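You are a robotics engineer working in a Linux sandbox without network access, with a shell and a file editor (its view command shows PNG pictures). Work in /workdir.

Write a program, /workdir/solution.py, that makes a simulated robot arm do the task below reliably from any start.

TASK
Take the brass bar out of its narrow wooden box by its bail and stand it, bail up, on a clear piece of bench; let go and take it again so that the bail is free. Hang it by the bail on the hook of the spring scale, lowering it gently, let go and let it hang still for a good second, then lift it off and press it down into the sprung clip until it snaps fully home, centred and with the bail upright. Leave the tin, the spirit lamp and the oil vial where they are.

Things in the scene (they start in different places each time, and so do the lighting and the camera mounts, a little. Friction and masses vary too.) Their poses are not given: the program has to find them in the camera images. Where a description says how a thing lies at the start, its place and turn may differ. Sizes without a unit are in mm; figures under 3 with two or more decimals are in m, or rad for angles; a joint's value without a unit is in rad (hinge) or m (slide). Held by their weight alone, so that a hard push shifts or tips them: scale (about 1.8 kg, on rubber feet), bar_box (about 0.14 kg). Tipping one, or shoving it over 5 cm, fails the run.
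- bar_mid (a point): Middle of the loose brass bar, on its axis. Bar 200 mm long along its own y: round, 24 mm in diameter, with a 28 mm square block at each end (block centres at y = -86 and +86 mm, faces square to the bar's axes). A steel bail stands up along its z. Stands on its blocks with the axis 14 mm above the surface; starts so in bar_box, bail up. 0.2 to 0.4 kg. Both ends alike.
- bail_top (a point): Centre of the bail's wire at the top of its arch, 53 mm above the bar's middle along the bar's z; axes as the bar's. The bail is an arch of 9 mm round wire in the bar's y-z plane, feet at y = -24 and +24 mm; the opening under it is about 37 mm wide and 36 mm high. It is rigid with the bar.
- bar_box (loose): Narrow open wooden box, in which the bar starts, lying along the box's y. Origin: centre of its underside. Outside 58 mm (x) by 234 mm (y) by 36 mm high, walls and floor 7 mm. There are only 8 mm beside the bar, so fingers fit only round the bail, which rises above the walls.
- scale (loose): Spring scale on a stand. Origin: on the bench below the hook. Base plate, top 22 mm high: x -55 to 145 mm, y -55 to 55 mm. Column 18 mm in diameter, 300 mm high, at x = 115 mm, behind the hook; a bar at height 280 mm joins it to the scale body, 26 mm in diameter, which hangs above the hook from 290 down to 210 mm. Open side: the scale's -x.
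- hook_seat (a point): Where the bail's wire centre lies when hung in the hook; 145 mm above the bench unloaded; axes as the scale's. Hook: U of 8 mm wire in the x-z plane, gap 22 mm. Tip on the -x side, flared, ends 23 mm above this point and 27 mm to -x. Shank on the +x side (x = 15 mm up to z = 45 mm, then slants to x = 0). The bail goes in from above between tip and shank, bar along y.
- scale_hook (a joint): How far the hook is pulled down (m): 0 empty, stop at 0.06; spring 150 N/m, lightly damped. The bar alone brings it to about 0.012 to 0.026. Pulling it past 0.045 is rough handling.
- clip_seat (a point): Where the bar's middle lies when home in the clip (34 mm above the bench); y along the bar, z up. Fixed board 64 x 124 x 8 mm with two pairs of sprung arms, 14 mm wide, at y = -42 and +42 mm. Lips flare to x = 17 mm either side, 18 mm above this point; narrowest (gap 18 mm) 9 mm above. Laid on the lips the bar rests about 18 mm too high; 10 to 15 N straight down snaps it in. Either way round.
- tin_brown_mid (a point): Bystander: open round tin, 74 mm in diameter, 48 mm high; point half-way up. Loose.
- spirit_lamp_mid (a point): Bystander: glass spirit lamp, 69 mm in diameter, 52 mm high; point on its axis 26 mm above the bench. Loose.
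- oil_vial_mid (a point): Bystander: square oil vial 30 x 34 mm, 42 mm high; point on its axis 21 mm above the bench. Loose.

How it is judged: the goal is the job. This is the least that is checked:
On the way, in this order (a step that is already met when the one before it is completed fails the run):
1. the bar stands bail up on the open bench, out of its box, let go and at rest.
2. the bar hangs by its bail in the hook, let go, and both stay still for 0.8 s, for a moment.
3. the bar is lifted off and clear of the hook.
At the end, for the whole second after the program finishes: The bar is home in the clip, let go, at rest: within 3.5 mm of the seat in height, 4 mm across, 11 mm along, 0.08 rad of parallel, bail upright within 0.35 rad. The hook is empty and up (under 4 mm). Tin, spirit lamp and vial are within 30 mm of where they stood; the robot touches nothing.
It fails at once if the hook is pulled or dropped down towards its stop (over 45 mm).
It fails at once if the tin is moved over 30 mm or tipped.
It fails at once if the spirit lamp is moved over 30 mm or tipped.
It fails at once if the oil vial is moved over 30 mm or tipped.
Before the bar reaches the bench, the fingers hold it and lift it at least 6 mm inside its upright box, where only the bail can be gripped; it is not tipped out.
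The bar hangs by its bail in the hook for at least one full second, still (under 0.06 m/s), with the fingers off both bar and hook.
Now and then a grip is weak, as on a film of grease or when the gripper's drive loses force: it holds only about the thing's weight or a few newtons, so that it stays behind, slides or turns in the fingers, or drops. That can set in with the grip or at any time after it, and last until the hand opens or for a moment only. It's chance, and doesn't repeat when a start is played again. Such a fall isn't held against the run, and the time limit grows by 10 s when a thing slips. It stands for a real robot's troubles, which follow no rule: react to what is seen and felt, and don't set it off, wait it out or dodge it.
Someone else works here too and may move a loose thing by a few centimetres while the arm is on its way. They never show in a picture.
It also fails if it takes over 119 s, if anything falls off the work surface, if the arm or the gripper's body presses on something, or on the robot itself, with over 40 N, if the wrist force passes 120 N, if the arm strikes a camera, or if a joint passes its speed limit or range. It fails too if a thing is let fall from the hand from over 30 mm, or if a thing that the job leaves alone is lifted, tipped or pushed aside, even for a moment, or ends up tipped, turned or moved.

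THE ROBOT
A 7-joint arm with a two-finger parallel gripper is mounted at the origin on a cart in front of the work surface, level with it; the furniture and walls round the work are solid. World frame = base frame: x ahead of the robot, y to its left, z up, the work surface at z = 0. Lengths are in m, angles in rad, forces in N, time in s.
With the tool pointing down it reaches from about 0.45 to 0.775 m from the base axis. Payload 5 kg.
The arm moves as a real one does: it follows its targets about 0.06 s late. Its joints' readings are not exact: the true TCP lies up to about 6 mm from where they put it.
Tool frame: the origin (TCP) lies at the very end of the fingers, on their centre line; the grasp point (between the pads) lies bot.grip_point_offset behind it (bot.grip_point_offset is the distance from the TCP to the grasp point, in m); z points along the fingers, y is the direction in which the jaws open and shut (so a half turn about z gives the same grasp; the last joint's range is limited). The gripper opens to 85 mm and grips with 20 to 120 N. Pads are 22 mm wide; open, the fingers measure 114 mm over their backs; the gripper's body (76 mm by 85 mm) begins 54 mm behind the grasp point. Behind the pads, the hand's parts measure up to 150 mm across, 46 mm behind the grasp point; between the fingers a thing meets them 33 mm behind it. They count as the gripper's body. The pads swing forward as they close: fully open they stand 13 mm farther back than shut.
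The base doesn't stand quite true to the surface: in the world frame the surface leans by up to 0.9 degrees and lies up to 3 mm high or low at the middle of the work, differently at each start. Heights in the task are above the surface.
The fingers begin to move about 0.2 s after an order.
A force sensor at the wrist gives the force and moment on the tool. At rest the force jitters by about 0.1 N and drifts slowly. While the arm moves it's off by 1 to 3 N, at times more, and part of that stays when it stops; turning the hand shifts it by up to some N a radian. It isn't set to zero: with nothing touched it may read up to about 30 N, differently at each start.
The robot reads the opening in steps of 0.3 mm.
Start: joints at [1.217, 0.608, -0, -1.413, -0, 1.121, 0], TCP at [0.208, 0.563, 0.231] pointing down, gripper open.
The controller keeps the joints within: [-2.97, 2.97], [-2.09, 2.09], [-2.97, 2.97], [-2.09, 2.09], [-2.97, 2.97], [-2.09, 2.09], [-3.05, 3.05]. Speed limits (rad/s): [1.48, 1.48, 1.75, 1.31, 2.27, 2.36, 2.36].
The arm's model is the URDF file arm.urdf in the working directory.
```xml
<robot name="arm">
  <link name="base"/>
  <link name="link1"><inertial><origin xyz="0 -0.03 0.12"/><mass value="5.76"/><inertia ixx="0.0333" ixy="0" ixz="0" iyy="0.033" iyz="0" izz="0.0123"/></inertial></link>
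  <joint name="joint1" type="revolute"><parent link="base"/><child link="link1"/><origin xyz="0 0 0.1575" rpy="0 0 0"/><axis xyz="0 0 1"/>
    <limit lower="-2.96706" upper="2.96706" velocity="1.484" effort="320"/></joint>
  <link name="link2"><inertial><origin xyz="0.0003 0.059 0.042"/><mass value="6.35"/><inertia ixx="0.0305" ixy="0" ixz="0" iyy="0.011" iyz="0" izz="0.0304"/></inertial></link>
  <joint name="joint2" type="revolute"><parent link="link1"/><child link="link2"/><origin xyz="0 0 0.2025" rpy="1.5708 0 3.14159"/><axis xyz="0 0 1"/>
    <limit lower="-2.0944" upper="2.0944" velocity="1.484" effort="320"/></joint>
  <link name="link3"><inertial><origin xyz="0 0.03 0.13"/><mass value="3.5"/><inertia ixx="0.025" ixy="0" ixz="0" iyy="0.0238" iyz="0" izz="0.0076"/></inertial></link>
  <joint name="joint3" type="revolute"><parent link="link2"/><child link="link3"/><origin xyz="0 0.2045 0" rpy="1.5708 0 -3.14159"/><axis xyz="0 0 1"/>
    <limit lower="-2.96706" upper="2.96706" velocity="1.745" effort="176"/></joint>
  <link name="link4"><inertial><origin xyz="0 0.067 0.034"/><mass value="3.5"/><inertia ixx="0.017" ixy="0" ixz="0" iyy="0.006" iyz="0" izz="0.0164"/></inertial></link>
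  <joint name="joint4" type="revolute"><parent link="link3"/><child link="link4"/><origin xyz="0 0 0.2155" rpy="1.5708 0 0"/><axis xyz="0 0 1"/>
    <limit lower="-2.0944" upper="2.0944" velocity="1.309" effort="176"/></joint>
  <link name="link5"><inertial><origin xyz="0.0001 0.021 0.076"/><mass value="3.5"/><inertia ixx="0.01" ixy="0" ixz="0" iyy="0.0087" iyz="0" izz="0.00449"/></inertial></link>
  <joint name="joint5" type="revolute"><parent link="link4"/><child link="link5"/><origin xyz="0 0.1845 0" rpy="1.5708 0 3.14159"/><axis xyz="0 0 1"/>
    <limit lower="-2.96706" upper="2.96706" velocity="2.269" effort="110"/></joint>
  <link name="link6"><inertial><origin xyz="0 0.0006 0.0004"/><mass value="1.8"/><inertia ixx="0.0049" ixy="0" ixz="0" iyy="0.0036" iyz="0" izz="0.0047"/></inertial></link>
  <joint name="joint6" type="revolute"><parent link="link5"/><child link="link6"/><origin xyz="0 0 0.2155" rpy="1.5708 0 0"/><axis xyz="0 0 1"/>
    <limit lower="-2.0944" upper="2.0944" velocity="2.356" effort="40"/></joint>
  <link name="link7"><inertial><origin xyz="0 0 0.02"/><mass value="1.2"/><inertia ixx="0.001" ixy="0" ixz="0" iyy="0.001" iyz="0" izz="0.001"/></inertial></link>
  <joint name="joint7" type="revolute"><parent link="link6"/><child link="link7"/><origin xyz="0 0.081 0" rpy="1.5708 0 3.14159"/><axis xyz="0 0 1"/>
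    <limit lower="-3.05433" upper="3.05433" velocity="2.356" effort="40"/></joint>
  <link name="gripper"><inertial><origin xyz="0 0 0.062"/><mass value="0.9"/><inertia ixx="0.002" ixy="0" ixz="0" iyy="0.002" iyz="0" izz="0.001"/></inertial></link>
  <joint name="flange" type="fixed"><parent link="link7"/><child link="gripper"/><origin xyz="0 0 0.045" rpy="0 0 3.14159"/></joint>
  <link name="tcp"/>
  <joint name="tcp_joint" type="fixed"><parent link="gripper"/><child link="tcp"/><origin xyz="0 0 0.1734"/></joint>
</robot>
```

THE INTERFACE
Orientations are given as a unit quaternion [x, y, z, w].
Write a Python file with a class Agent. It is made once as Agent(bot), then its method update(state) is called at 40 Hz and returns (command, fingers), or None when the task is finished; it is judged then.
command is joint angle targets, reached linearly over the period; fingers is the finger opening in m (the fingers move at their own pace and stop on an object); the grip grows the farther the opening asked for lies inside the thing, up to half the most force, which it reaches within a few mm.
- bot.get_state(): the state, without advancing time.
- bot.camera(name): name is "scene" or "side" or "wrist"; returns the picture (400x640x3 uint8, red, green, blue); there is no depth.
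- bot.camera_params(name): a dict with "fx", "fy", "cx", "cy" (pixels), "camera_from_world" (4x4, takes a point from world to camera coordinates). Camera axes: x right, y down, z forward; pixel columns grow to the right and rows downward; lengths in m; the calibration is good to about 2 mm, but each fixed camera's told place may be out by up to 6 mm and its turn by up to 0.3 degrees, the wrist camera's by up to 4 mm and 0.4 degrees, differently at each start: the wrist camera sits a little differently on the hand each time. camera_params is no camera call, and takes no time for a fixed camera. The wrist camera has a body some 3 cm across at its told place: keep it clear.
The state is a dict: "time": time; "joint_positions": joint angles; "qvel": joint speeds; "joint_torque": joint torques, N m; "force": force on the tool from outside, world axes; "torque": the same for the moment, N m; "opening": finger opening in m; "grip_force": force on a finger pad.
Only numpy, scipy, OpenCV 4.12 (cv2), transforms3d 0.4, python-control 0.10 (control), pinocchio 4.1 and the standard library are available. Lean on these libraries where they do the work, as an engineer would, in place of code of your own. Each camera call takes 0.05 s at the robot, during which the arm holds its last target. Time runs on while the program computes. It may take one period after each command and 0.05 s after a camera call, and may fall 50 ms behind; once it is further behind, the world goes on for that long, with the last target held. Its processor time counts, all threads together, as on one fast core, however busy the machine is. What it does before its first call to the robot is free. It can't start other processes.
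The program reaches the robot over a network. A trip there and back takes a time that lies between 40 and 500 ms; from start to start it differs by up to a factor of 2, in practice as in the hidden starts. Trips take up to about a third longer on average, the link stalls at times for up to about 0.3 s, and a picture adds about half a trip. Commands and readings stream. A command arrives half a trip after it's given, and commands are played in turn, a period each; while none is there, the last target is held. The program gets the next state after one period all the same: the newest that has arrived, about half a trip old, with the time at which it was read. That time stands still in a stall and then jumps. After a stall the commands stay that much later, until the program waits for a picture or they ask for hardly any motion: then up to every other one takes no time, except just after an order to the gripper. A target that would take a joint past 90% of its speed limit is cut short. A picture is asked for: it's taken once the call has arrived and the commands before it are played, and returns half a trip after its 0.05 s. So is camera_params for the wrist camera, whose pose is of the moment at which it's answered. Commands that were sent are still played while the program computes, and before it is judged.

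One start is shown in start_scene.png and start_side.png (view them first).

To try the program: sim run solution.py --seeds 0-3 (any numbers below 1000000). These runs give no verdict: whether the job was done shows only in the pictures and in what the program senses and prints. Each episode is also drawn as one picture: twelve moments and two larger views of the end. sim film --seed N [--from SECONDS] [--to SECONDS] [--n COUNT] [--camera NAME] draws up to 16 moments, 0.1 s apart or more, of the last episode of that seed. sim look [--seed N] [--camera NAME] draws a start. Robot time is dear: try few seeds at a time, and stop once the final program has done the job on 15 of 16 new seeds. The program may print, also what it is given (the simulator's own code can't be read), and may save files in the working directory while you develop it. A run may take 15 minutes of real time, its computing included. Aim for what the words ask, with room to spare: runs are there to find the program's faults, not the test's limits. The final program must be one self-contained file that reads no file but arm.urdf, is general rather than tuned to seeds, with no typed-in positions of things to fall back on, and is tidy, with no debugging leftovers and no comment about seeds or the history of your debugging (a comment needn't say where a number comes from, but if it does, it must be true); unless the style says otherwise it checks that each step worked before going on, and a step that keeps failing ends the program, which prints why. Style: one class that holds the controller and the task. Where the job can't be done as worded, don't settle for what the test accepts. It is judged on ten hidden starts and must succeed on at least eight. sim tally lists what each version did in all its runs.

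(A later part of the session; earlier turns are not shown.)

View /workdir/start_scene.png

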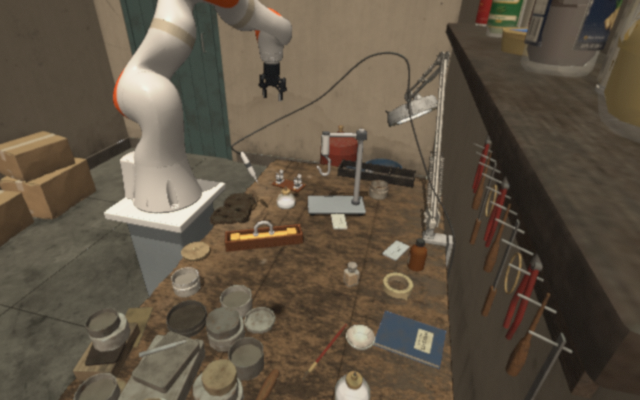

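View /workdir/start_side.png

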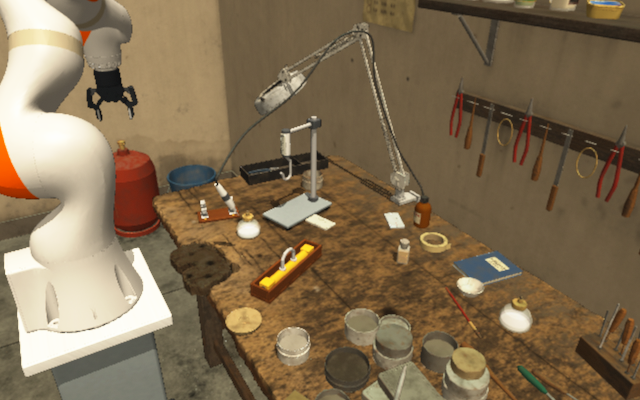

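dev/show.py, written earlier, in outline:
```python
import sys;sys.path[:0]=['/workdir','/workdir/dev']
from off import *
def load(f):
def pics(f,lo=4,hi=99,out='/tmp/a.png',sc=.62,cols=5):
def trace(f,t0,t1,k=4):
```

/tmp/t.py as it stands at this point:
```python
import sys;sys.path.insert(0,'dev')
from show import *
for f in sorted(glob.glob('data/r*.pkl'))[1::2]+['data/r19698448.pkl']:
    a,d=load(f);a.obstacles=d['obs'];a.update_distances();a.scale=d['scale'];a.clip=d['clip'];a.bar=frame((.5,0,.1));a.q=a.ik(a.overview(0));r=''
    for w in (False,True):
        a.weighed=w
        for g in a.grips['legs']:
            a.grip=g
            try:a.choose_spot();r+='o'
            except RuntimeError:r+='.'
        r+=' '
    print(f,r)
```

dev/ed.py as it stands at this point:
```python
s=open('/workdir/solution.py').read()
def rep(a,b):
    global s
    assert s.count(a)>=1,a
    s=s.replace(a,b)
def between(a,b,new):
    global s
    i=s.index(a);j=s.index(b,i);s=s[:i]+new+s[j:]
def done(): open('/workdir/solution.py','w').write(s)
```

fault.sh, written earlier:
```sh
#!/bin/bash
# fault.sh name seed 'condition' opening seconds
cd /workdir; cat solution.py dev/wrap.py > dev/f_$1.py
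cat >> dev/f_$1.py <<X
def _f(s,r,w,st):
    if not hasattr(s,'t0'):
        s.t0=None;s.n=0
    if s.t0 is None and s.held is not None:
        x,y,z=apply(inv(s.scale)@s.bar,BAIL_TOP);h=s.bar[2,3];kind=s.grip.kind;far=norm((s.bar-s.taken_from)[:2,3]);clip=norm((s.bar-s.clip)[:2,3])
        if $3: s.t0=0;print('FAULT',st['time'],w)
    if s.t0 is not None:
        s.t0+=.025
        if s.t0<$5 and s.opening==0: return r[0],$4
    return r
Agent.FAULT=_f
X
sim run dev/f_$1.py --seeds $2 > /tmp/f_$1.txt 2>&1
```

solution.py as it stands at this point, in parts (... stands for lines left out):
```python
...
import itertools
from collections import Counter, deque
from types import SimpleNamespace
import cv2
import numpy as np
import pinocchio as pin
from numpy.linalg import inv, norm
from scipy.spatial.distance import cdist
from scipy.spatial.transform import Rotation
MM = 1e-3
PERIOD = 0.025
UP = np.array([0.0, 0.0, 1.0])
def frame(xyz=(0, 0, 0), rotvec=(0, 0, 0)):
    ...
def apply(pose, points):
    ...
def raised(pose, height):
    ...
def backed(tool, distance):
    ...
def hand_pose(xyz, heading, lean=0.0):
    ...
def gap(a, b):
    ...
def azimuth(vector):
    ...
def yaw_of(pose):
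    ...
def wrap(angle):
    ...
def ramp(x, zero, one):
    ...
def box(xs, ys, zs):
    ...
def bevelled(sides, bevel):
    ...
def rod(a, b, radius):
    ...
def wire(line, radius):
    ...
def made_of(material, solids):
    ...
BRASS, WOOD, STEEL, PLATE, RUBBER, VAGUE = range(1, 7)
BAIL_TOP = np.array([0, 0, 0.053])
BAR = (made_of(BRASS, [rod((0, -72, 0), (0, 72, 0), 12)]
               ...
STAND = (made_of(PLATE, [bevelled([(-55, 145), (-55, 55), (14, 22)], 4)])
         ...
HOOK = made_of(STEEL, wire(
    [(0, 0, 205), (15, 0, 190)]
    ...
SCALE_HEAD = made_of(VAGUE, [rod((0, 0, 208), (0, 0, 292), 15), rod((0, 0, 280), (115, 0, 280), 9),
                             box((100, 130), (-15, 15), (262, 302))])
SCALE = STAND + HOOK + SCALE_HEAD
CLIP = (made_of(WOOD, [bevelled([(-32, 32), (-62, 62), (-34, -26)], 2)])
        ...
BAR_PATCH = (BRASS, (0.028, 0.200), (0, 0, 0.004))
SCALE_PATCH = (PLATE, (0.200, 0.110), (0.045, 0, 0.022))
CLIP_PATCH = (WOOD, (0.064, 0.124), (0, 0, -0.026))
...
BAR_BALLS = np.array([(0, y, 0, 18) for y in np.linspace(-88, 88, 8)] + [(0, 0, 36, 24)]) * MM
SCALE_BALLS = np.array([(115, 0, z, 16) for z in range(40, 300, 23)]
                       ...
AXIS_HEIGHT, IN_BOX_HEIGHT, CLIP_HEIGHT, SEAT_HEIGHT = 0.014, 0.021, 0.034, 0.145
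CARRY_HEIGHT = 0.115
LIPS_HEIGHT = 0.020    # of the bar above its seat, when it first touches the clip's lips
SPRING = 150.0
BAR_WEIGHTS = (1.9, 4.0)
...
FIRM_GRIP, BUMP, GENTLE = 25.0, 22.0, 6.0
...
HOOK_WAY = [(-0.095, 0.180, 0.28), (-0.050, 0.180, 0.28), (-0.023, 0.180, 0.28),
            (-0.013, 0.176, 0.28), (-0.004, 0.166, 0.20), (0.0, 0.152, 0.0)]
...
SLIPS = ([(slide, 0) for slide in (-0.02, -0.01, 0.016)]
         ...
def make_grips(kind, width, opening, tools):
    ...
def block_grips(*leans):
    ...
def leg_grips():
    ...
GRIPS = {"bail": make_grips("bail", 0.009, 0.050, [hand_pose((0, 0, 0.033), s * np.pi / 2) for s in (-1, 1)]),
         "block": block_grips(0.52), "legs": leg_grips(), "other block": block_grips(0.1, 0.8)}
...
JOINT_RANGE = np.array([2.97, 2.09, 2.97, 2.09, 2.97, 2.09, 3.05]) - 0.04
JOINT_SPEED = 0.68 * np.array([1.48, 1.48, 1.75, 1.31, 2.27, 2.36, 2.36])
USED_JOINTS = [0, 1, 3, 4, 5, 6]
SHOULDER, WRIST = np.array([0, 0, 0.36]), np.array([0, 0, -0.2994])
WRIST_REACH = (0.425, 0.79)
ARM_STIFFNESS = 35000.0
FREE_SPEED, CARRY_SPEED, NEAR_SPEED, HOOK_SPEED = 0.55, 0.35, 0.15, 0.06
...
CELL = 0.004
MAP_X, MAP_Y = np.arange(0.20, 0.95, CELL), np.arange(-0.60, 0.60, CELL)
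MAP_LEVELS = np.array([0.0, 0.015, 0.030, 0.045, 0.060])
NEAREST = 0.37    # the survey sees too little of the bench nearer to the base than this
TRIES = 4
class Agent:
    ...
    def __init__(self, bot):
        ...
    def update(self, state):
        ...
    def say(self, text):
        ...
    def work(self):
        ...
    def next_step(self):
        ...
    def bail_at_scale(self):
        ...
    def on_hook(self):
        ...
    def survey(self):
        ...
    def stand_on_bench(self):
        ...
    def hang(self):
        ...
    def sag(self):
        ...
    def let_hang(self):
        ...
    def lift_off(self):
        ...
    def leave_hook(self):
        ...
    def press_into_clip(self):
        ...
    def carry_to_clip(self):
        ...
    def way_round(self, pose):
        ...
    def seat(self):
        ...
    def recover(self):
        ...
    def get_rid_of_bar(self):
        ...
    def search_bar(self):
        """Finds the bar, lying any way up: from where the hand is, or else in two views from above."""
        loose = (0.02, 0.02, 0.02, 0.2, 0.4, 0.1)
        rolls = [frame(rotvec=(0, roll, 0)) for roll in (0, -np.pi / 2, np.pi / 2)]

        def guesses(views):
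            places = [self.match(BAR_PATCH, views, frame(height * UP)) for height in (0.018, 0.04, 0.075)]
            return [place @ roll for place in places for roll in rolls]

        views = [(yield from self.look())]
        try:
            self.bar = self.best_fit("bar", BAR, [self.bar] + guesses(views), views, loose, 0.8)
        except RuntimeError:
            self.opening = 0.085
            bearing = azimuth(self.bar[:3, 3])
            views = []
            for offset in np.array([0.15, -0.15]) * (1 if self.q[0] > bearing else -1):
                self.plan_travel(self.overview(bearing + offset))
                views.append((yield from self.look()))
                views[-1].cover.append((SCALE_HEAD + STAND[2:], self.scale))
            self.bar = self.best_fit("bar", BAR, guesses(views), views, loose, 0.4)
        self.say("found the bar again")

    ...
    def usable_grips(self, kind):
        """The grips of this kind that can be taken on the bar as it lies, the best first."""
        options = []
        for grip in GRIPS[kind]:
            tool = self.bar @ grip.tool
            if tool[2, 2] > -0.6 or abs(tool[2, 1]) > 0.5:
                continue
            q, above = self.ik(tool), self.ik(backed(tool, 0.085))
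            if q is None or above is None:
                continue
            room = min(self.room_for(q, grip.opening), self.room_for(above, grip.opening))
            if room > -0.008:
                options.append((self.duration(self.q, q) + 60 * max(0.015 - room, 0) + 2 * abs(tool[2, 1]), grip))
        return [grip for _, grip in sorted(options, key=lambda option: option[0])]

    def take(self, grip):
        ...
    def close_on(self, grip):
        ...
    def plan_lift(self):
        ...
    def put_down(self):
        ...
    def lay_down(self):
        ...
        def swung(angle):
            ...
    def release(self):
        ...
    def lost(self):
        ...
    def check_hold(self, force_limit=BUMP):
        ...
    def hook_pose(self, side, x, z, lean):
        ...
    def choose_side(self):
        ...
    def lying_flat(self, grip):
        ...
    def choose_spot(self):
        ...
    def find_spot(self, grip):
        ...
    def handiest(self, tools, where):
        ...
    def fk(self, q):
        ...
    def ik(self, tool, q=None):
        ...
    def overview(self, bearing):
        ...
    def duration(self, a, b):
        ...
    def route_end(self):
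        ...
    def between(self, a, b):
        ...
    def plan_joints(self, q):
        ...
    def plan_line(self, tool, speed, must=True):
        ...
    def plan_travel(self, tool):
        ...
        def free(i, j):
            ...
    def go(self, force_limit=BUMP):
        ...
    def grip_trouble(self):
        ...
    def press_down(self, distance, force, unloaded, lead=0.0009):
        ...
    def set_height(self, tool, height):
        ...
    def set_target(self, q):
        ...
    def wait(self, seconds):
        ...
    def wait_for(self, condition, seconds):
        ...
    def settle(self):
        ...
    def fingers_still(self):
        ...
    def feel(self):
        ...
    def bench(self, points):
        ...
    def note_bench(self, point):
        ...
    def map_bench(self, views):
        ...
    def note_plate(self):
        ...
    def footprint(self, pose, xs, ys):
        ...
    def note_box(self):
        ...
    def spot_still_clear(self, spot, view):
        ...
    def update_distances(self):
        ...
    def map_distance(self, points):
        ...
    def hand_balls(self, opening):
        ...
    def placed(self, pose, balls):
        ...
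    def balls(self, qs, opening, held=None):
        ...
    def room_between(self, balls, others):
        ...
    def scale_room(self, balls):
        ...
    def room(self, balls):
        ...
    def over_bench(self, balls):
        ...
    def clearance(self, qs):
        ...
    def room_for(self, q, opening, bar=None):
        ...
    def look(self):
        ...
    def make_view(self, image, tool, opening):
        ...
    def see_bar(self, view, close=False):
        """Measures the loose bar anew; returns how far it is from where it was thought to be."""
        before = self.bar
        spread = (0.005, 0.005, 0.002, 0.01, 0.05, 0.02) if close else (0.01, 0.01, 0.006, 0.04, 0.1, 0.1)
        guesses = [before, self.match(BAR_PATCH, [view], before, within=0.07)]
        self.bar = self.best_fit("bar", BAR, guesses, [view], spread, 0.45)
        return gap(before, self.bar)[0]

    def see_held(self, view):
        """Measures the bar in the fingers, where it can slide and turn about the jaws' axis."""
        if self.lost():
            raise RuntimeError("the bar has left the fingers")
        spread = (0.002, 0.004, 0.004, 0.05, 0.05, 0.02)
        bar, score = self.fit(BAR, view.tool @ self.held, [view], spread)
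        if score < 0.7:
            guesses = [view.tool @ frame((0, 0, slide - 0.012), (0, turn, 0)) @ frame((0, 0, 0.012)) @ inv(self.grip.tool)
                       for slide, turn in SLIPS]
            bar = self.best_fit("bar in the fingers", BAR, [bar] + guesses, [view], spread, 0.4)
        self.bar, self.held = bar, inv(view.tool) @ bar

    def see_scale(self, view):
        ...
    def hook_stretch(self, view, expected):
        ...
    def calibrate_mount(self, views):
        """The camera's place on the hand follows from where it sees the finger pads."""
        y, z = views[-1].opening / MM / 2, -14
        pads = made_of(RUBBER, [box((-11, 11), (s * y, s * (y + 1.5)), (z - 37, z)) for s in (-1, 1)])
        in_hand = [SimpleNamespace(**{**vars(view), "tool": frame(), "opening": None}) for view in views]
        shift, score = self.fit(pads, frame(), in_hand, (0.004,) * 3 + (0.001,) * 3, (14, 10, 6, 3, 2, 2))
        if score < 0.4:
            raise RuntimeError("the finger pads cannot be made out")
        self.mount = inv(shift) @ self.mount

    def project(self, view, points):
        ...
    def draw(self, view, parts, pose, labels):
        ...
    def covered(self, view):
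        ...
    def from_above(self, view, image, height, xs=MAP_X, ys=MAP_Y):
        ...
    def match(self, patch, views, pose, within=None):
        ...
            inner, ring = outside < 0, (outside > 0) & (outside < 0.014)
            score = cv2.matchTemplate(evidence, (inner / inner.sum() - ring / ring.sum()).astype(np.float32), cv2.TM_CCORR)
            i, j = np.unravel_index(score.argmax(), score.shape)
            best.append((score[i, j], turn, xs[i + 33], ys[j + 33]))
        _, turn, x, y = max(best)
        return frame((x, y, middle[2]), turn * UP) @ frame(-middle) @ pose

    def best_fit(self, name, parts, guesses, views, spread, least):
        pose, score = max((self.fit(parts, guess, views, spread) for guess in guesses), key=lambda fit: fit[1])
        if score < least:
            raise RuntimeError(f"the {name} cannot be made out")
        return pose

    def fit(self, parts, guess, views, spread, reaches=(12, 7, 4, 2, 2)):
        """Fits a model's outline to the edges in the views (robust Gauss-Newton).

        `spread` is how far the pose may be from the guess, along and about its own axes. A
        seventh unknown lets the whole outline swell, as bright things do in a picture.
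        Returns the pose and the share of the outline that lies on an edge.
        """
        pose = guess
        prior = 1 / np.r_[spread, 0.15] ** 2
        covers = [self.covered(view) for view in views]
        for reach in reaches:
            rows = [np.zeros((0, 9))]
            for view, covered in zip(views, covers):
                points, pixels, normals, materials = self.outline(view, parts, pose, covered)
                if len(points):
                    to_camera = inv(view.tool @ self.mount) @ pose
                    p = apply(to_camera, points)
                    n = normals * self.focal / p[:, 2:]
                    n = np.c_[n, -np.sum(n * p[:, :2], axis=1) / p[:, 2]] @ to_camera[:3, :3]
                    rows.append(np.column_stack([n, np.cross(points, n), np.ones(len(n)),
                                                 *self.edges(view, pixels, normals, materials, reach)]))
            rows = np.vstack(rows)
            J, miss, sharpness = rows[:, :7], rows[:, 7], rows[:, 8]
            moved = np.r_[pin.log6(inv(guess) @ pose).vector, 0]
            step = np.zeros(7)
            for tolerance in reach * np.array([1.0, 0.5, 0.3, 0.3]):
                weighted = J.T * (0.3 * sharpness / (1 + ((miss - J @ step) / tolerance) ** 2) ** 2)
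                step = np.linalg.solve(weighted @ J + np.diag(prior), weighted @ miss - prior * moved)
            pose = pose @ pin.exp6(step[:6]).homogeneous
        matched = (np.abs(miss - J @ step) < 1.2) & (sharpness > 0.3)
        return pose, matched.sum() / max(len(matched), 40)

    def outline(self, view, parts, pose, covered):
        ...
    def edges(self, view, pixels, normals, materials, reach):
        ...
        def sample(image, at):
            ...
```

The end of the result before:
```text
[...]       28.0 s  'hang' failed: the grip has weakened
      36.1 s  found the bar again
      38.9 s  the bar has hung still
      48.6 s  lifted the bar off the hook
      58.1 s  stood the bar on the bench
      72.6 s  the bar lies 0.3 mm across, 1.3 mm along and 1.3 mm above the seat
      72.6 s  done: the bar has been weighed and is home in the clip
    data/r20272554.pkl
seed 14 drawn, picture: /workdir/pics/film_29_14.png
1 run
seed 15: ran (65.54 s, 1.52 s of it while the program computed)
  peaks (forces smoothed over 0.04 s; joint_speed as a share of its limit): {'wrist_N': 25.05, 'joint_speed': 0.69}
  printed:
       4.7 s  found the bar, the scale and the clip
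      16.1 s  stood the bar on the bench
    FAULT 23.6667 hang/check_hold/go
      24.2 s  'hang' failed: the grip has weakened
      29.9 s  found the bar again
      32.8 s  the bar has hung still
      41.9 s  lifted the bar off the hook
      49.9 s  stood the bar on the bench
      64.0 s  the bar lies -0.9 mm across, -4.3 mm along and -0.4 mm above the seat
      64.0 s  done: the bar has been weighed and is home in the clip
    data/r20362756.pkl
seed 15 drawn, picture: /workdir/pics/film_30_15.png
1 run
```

```bash
cd /workdir; python dev/show.py pics r20190932 11 16 "'/tmp/a.png'"; python dev/show.py pics r20272554 10 15 "'/tmp/b.png'"; python dev/show.py trace r20272554 27.3 32.5 5; python -c "
import cv2,numpy as np
cv2.imwrite('/tmp/a.png',np.vstack([cv2.imread('/tmp/a.png'),cv2.imread('/tmp/b.png')]))"
cat > /tmp/t.py <<'E'
import sys;sys.path.insert(0,'dev')
from show import *
a,d=load('data/r20190932.pkl');a.obstacles=d['obs'];a.update_distances();a.scale=d['scale'];a.clip=d['clip']
for b in d['bench']:a.note_bench(b)
i=len(d['S'])-4;a.bar=max([x for x in d['F'] if x['n']=='BAR' and i in x['views']],key=lambda x:x['score'])['pose'];print(inv(a.scale)@a.bar);a.q=d['S'][i]['q']
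for k,G in GRIPS.items():
  for g in G:
    t=a.bar@g.tool
    if t[2,2]<-.3:
        q=a.ik(t);q2=a.ik(backed(t,.085));print(k,t[2,1:3],q is not None,q2 is not None,q is not None and a.room_for(q,g.opening))
E
python /tmp/t.py
```

View /tmp/a.png

```text
11 27.8 BAR 0.84 1 [494.4 -10.4 127.9] d [-0.  -0.  -0.5] [-0.9  0.   0. ]
11 27.8 SCALE 0.92 2 [603.6   2.7  -0.9] d [ 0.1 -0.1 -0.3] [ 0. -0.  0.]
12 28.6 BAR 0.88 1 [539.6  -4.8 128.7] d [ 0.1 -0.   0.7] [-0.5 -0.1  0.1]
12 28.6 SCALE 0.92 2 [603.    3.   -0.9] d [-0.5  0.4  0.1] [ 0.   0.1 -0. ]
14 31.8 BAR 0.96 10 [544.1  12.1  33.6] d [  0.2  16.3 -95.6] [   2.8 -139.4    2.7]
15 33.0 BAR 0.97 10 [544.2  11.7  32.6] d [-0.9 -0.3  0.6] [0.2 0.1 0.1]
10 26.6 BAR 0.95 1 [564.1  15.9 131.1] d [ 0.  -0.   0.8] [ 0.1 -0.1  0. ]
10 26.6 SCALE 0.91 2 [629.5  21.7   2.3] d [0.  0.6 0.5] [ 0.1 -0.  -0.1]
11 28.9 BAR 0.77 21 [626.2  18.1  73.5] d [ -2.7   3.5 -31.3] [17.6  0.2 -1.7]
12 30.6 HOOK 0.88 2 [629.9  21.3 -17.9] d [  0.2  -0.3 -20.2] [ 0.  0. -0.]
13 32.5 BAR 0.74 10 [629.   23.8  72.7] d [-0.3 -2.1  0.1] [  0.3   9.3 177.1]
14 35.1 BAR 0.61 9 [630.7  26.2  79.5] d [-9.4 -1.5 61.5] [ 4.4 -4.6 -0.1]
27.38 [582.7 -66.3 126.9] 124.3 [ 6.5  5.  -6.5] [-0.56 -1.19  0.09] 26.7 59 hang/check_hold/go
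27.51 [590.2 -65.7 126.9] 120.4 [ 6.1  5.3 -6.1] [-0.56 -1.19  0.09] 26.7 59 hang/check_hold/go
27.63 [597.6 -65.1 126.2] 115.8 [ 6.3  5.5 -5.8] [-0.56 -1.18  0.09] 26.7 59 hang/check_hold/go
27.76 [604.5 -64.5 123.6] 110.8 [ 5.3  5.7 -4.9] [-0.58 -1.19  0.09] 26.7 59 hang/check_hold/go
27.88 [610.2 -64.1 119.8] 105.5 [ 6.4  5.9 -6.8] [-0.54 -1.2   0.09] 26.7 59 hang/check_hold/go
28.01 [616.4 -63.5 114.8] 101.1 [ 6.4  5.4 -5.2] [-0.45 -0.84  0.08] 27.8 6 hang/check_hold/go
28.13 [622.2 -63.  109.8] 100.9 [10.2  3.7 -5.6] [-1.09 -1.3   0.3 ] 28.1 19 recover/settle/wait_for
28.26 [627.  -62.4 104.9] 100.9 [ 6.4  6.3 -3.4] [-0.19 -0.94  0.03] 26.7 62 recover/settle/wait_for
28.38 [630.8 -62.2 101.2] 100.9 [ 5.2  6.3 -4. ] [-0.12 -0.66  0.01] 26.7 62 recover/settle/wait_for
29.18 [631.2 -62.2 100.9] 100.8 [ 5.6  5.2 -3.2] [ 0.02 -0.63 -0.03] 26.7 62 recover/get_rid_of_bar/go
29.31 [631.2 -62.2 100.9] 98.7 [ 5.6  5.1 -3.2] [ 0.01 -0.63 -0.03] 26.7 62 recover/get_rid_of_bar/go
29.43 [631.2 -62.2 100.9] 94.0 [ 5.8  5.4 -3.3] [ 0.02 -0.63 -0.02] 26.7 62 recover/get_rid_of_bar/go
29.55 [631.2 -62.2 100.8] 89.1 [ 5.8  5.4 -2.4] [ 0.03 -0.61 -0.03] 26.7 62 recover/get_rid_of_bar/go
29.68 [631.7 -62.3  98.3] 84.1 [ 6.5  8.5 -1.4] [-0.1  -0.42  0.01] 26.7 62 recover/get_rid_of_bar/go
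29.80 [632.3 -63.   94. ] 79.2 [ 6.2  7.1 -3.9] [-0.05 -0.59 -0.  ] 26.7 62 recover/get_rid_of_bar/go
29.93 [633.1 -63.5  88.6] 75.3 [ 5.6  5.5 -3.3] [-0.02 -0.71 -0.02] 26.7 62 recover/get_rid_of_bar/go
30.06 [633.9 -63.6  83.7] 74.5 [ 6.3  6.6 -4. ] [ 0.03 -0.76 -0.04] 26.7 62 recover/get_rid_of_bar/go
30.62 [635.5 -63.   74.5] 74.5 [ 5.1  6.6 -2.9] [ 0.16 -0.78 -0.1 ] 26.7 62 recover/get_rid_of_bar/release/wait_for
30.76 [635.5 -63.   74.5] 74.5 [ 5.1  6.9 -3.1] [ 0.16 -0.78 -0.09] 26.7 62 recover/get_rid_of_bar/release/wait_for
30.89 [635.5 -63.   74.4] 74.5 [ 5.3  6.7 -3.1] [ 0.17 -0.77 -0.09] 26.7 62 recover/get_rid_of_bar/release/wait_for
31.01 [635.5 -63.   74.5] 74.5 [ 5.2  6.8 -3.1] [ 0.16 -0.77 -0.1 ] 26.7 62 recover/get_rid_of_bar/release/wait_for
31.13 [635.5 -63.   74.4] 74.5 [ 5.9  5.8 -2.3] [-0.04 -0.8  -0.02] 31.5 0 recover/get_rid_of_bar/release/wait_for
31.27 [635.6 -63.1  74.5] 74.5 [ 6.   5.6 -2.6] [-0.04 -0.81 -0.02] 51.1 0 recover/search_bar/look/go
31.39 [635.6 -63.1  74.5] 77.8 [ 6.   5.6 -2.7] [-0.05 -0.81 -0.01] 62.1 0 recover/search_bar/look/go
31.52 [635.6 -63.   74.5] 89.6 [ 6.1  5.8 -2.6] [-0.05 -0.81 -0.02] 62.1 0 recover/search_bar/look/go
31.64 [635.6 -63.1  74.5] 102.3 [ 5.8  6.  -3.1] [-0.05 -0.81 -0.02] 62.1 0 recover/search_bar/look/go
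31.77 [636.  -68.1  79.3] 114.8 [ 6.6  6.5 -5.5] [-0.04 -0.8  -0.02] 62.1 0 recover/search_bar/look/go
31.88 [637.4 -80.6  90.7] 121.5 [ 6.   6.5 -3.2] [-0.05 -0.8  -0.02] 62.1 0 recover/search_bar/look/go
32.02 [638.9 -95.4 104.2] 121.7 [ 7.1  6.6 -4.3] [-0.04 -0.8  -0.01] 62.1 0 recover/search_bar/look
[[-0.551  -0.0518 -0.8329 -0.0573]
 [-0.0231  0.9986 -0.0468  0.0163]
 [ 0.8342 -0.0065 -0.5514  0.0345]
 [ 0.      0.      0.      1.    ]]
block [-0.5498 -0.7187] True False 0.030190699800585922
block [ 0.8352 -0.4711] False False False
block [ 0.5498 -0.7308] True True -0.0016770878660655741
block [-0.8352 -0.4832] False False False
legs [ 0.0122 -0.4246] False False False
legs [-0.0122 -0.4246] False False False
other block [-0.5498 -0.8298] False False False
other block [ 0.8352 -0.5459] False False False
other block [ 0.5498 -0.8322] True False 0.012843768065357284
other block [-0.8352 -0.5483] False False False
other block [-0.5498 -0.5731] True True 0.022473774667362188
other block [ 0.8352 -0.3743] True False -0.004063593865680868
other block [ 0.5498 -0.5906] True False -0.01183501225258259
other block [-0.8352 -0.3918] False False False
```

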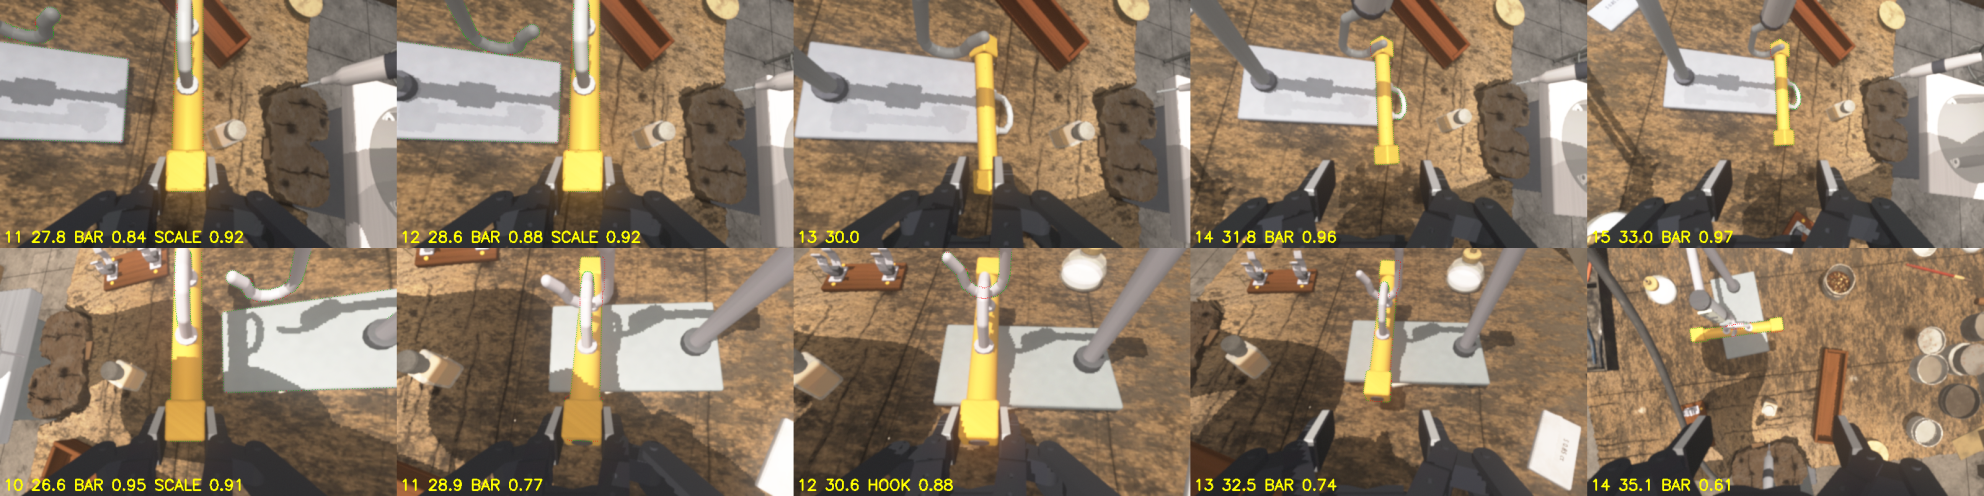

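```bash
cd /workdir; cat > /tmp/e.py <<'E'
import sys;sys.path.insert(0,'dev')
from ed import *
rep('''            if tool[2, 2] > -0.6 or abs(tool[2, 1]) > 0.5:
                continue
''','''            tips = apply(tool, box((-11, 11), (-grip.opening / MM / 2 - 7, grip.opening / MM / 2 + 7), (-5,)))
            if tool[2, 2] > -0.5 or abs(tool[2, 1]) > 0.72 or np.any(tips[:, 2] < self.bench(tips) - 0.002):
                continue
''')
between("    def best_fit(self","    def fit(self",'''    def best_fit(self, name, parts, guesses, views, spread, least):
        """The fit with the most outline on edges, net of what is not; `least` is the share it needs."""
        fits = [self.fit(parts, guess, views, spread) for guess in guesses]
        pose, share, _ = max(fits, key=lambda fit: (2 * fit[1] - 0.6) * fit[2])
        if share < least:
            raise RuntimeError(f"the {name} cannot be made out")
        return pose

''')
rep("The fit with the most outline on edges, net of what is not; `least` is the share it needs.","The best supported fit; at least the share `least` of its outline has to lie on edges.")
rep("Returns the pose and the share of the outline that lies on an edge.","Returns the pose, the share of the outline's points that lie on an edge, and their number.")
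rep("return pose, matched.sum() / max(len(matched), 40)","return pose, matched.sum() / max(len(matched), 40), len(matched)")
rep("Returns the pose, the share of the outline's points that lie on an edge, and their number.","Returns the pose, the share of the outline that lies on edges, and its number of points.")
rep("bar, score = self.fit(","bar, share, _ = self.fit(")
rep("        if score < 0.7:","        if share < 0.7:")
rep("shift, score = self.fit(","shift, share, _ = self.fit(")
rep("        if score < 0.4:","        if share < 0.4:")
rep('''        guesses = [before, self.match(BAR_PATCH, [view], before, within=0.07)]
        self.bar = self.best_fit("bar", BAR, guesses, [view], spread, 0.45)
''','''        guesses = [before, self.match(BAR_PATCH, [view], before, within=0.07)]
        self.bar = self.best_fit("bar", BAR, guesses, [view], spread, 0.55)
        if gap(before, self.bar)[1] > 0.6:
            raise RuntimeError("the bar does not lie as expected")
''')
rep("guesses(views), views, loose, 0.8)","guesses(views), views, loose, 0.72)")
rep("for roll in (0, -np.pi / 2, np.pi / 2)]\n\n        def guesses","for roll in (0, -1.0, 1.0, -1.6, 1.6, -2.2, 2.2)]\n\n        def guesses")
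done()
E
python /tmp/e.py; cat > /tmp/t.py <<'E'
import sys;sys.path.insert(0,'dev')
from show import *
# replay every quick search picture
for r,idx in (('r20190932',[14,15]),('r19845342',[24]),('r19760509',[12]),('r20272554',[13]),('r19547454',[17,23]),('r19914501',[21])):
    a,d=load('data/%s.pkl'%r);a.scale=d['scale']
    for i in idx:
        s=d['S'][i];v=a.make_view(s['im'],s['tool'],s['opening']);t=time.process_time()
        G=[a.match(BAR_PATCH,[v],frame(h*UP)) for h in (.018,.04,.075)]
        F=[a.fit(BAR,g@frame(rotvec=(0,x,0)),[v],(0.02, 0.02, 0.02, 0.2, 0.4, 0.1)) for g in G for x in (0, -1.0, 1.0, -1.6, 1.6, -2.2, 2.2)]
        F.sort(key=lambda f:-(2*f[1]-.6)*f[2]);print(r,i,'%.2f s'%(time.process_time()-t),[('%.2f'%f[1],f[2],round(f[0][2,3]*1e3),round(np.degrees(np.arccos(f[0][2,2])))) for f in F[:5]])
E
OMP_NUM_THREADS=1 python /tmp/t.py; OMP_NUM_THREADS=1 python dev/fallen.py; dev/fault.sh B 9 "kind=='block' and x>-.04 and abs(y)<.02 and z>.17" .034 .4; cat /tmp/f_B.txt
```

```text
r20190932 14 0.31 s [('0.96', 214, 34, 123), ('0.96', 212, 33, 123), ('0.96', 212, 34, 123), ('0.95', 213, 35, 124), ('0.94', 214, 35, 124)]
r20190932 15 0.29 s [('0.97', 181, 33, 123), ('0.97', 181, 33, 123), ('0.96', 181, 32, 123), ('0.96', 181, 32, 123), ('0.96', 181, 36, 124)]
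r19845342 24 0.32 s [('0.99', 299, 51, 51), ('0.99', 299, 51, 51), ('0.99', 298, 51, 51), ('0.80', 297, 50, 52), ('0.65', 280, 51, 129)]
r19760509 12 0.30 s [('0.59', 243, 57, 8), ('0.55', 244, 56, 8), ('0.52', 260, 71, 2), ('0.39', 264, 72, 89), ('0.38', 268, 71, 89)]
r20272554 13 0.29 s [('0.74', 226, 73, 6), ('0.51', 168, 34, 14), ('0.40', 261, 68, 89), ('0.38', 226, 44, 88), ('0.37', 235, 48, 90)]
r19547454 17 0.29 s [('0.97', 217, 13, 89), ('0.96', 217, 12, 89), ('0.97', 215, 13, 90), ('0.96', 216, 12, 89), ('0.96', 217, 11, 89)]
r19547454 23 0.31 s [('0.91', 361, 14, 90), ('0.91', 360, 14, 90), ('0.91', 360, 14, 90), ('0.91', 360, 14, 90), ('0.91', 361, 14, 90)]
r19914501 21 0.29 s [('0.95', 264, 13, 1), ('0.95', 260, 9, 1), ('0.94', 262, 9, 1), ('0.60', 266, 9, 93), ('0.59', 268, 11, 90)]
('bench', 'side', 'block') 39
('bench', 'side', 'legs') 15
('bench', 'side', 'legs!') 1
('bench', 'side', 'none') 1
('bench', 'side', 'other block') 1
('bench', 'up', 'bail') 26
('bench', 'up', 'block') 1
('plate', 'side', 'block') 30
('plate', 'side', 'legs') 3
('plate', 'side', 'legs! there is no clear way') 1
('plate', 'side', 'none') 3
('plate', 'up', 'block') 15
('plate', 'up', 'none') 2
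seed 9: ran (119.32 s, 2.88 s of it while the program computed)
  peaks (forces smoothed over 0.04 s; joint_speed as a share of its limit): {'wrist_N': 37.87, 'joint_speed': 0.69}; upsets: ['scale was moved 22 mm at 10.0 s']
  printed:
       4.2 s  found the bar, the scale and the clip
      19.3 s  stood the bar on the bench
    FAULT 29.05 hang/check_hold/go
      29.5 s  'hang' failed: the grip has weakened
      31.8 s  found the bar again
      43.6 s  stood the bar on the bench
      55.6 s  stood the bar on the bench
      69.2 s  hung the bar (3.0 N)
      71.1 s  the bar has hung still
      76.3 s  lifted the bar off the hook
      83.5 s  stood the bar on the bench
      96.4 s  the bar lies 0.2 mm across, -0.4 mm along and 3.5 mm above the seat
      96.4 s  'press into clip' failed: the bar is not home in the clip
      97.4 s  found the bar again
     103.5 s  the bar lies -0.4 mm across, 0.4 mm along and 3.7 mm above the seat
     103.5 s  'press into clip' failed: the bar is not home in the clip
     104.5 s  found the bar again
     110.6 s  the bar lies -0.3 mm across, 0.4 mm along and 3.5 mm above the seat
     110.6 s  'press into clip' failed: the bar is not home in the clip
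     111.7 s  found the bar again
     117.8 s  the bar lies -0.4 mm across, -0.1 mm along and 3.7 mm above the seat
     117.8 s  'press into clip' failed: the bar is not home in the clip
     117.8 s  giving up: 'press into clip' has failed 4 times
    data/r20574684.pkl
seed 9 drawn, picture: /workdir/pics/film_31_9.png
1 run
```

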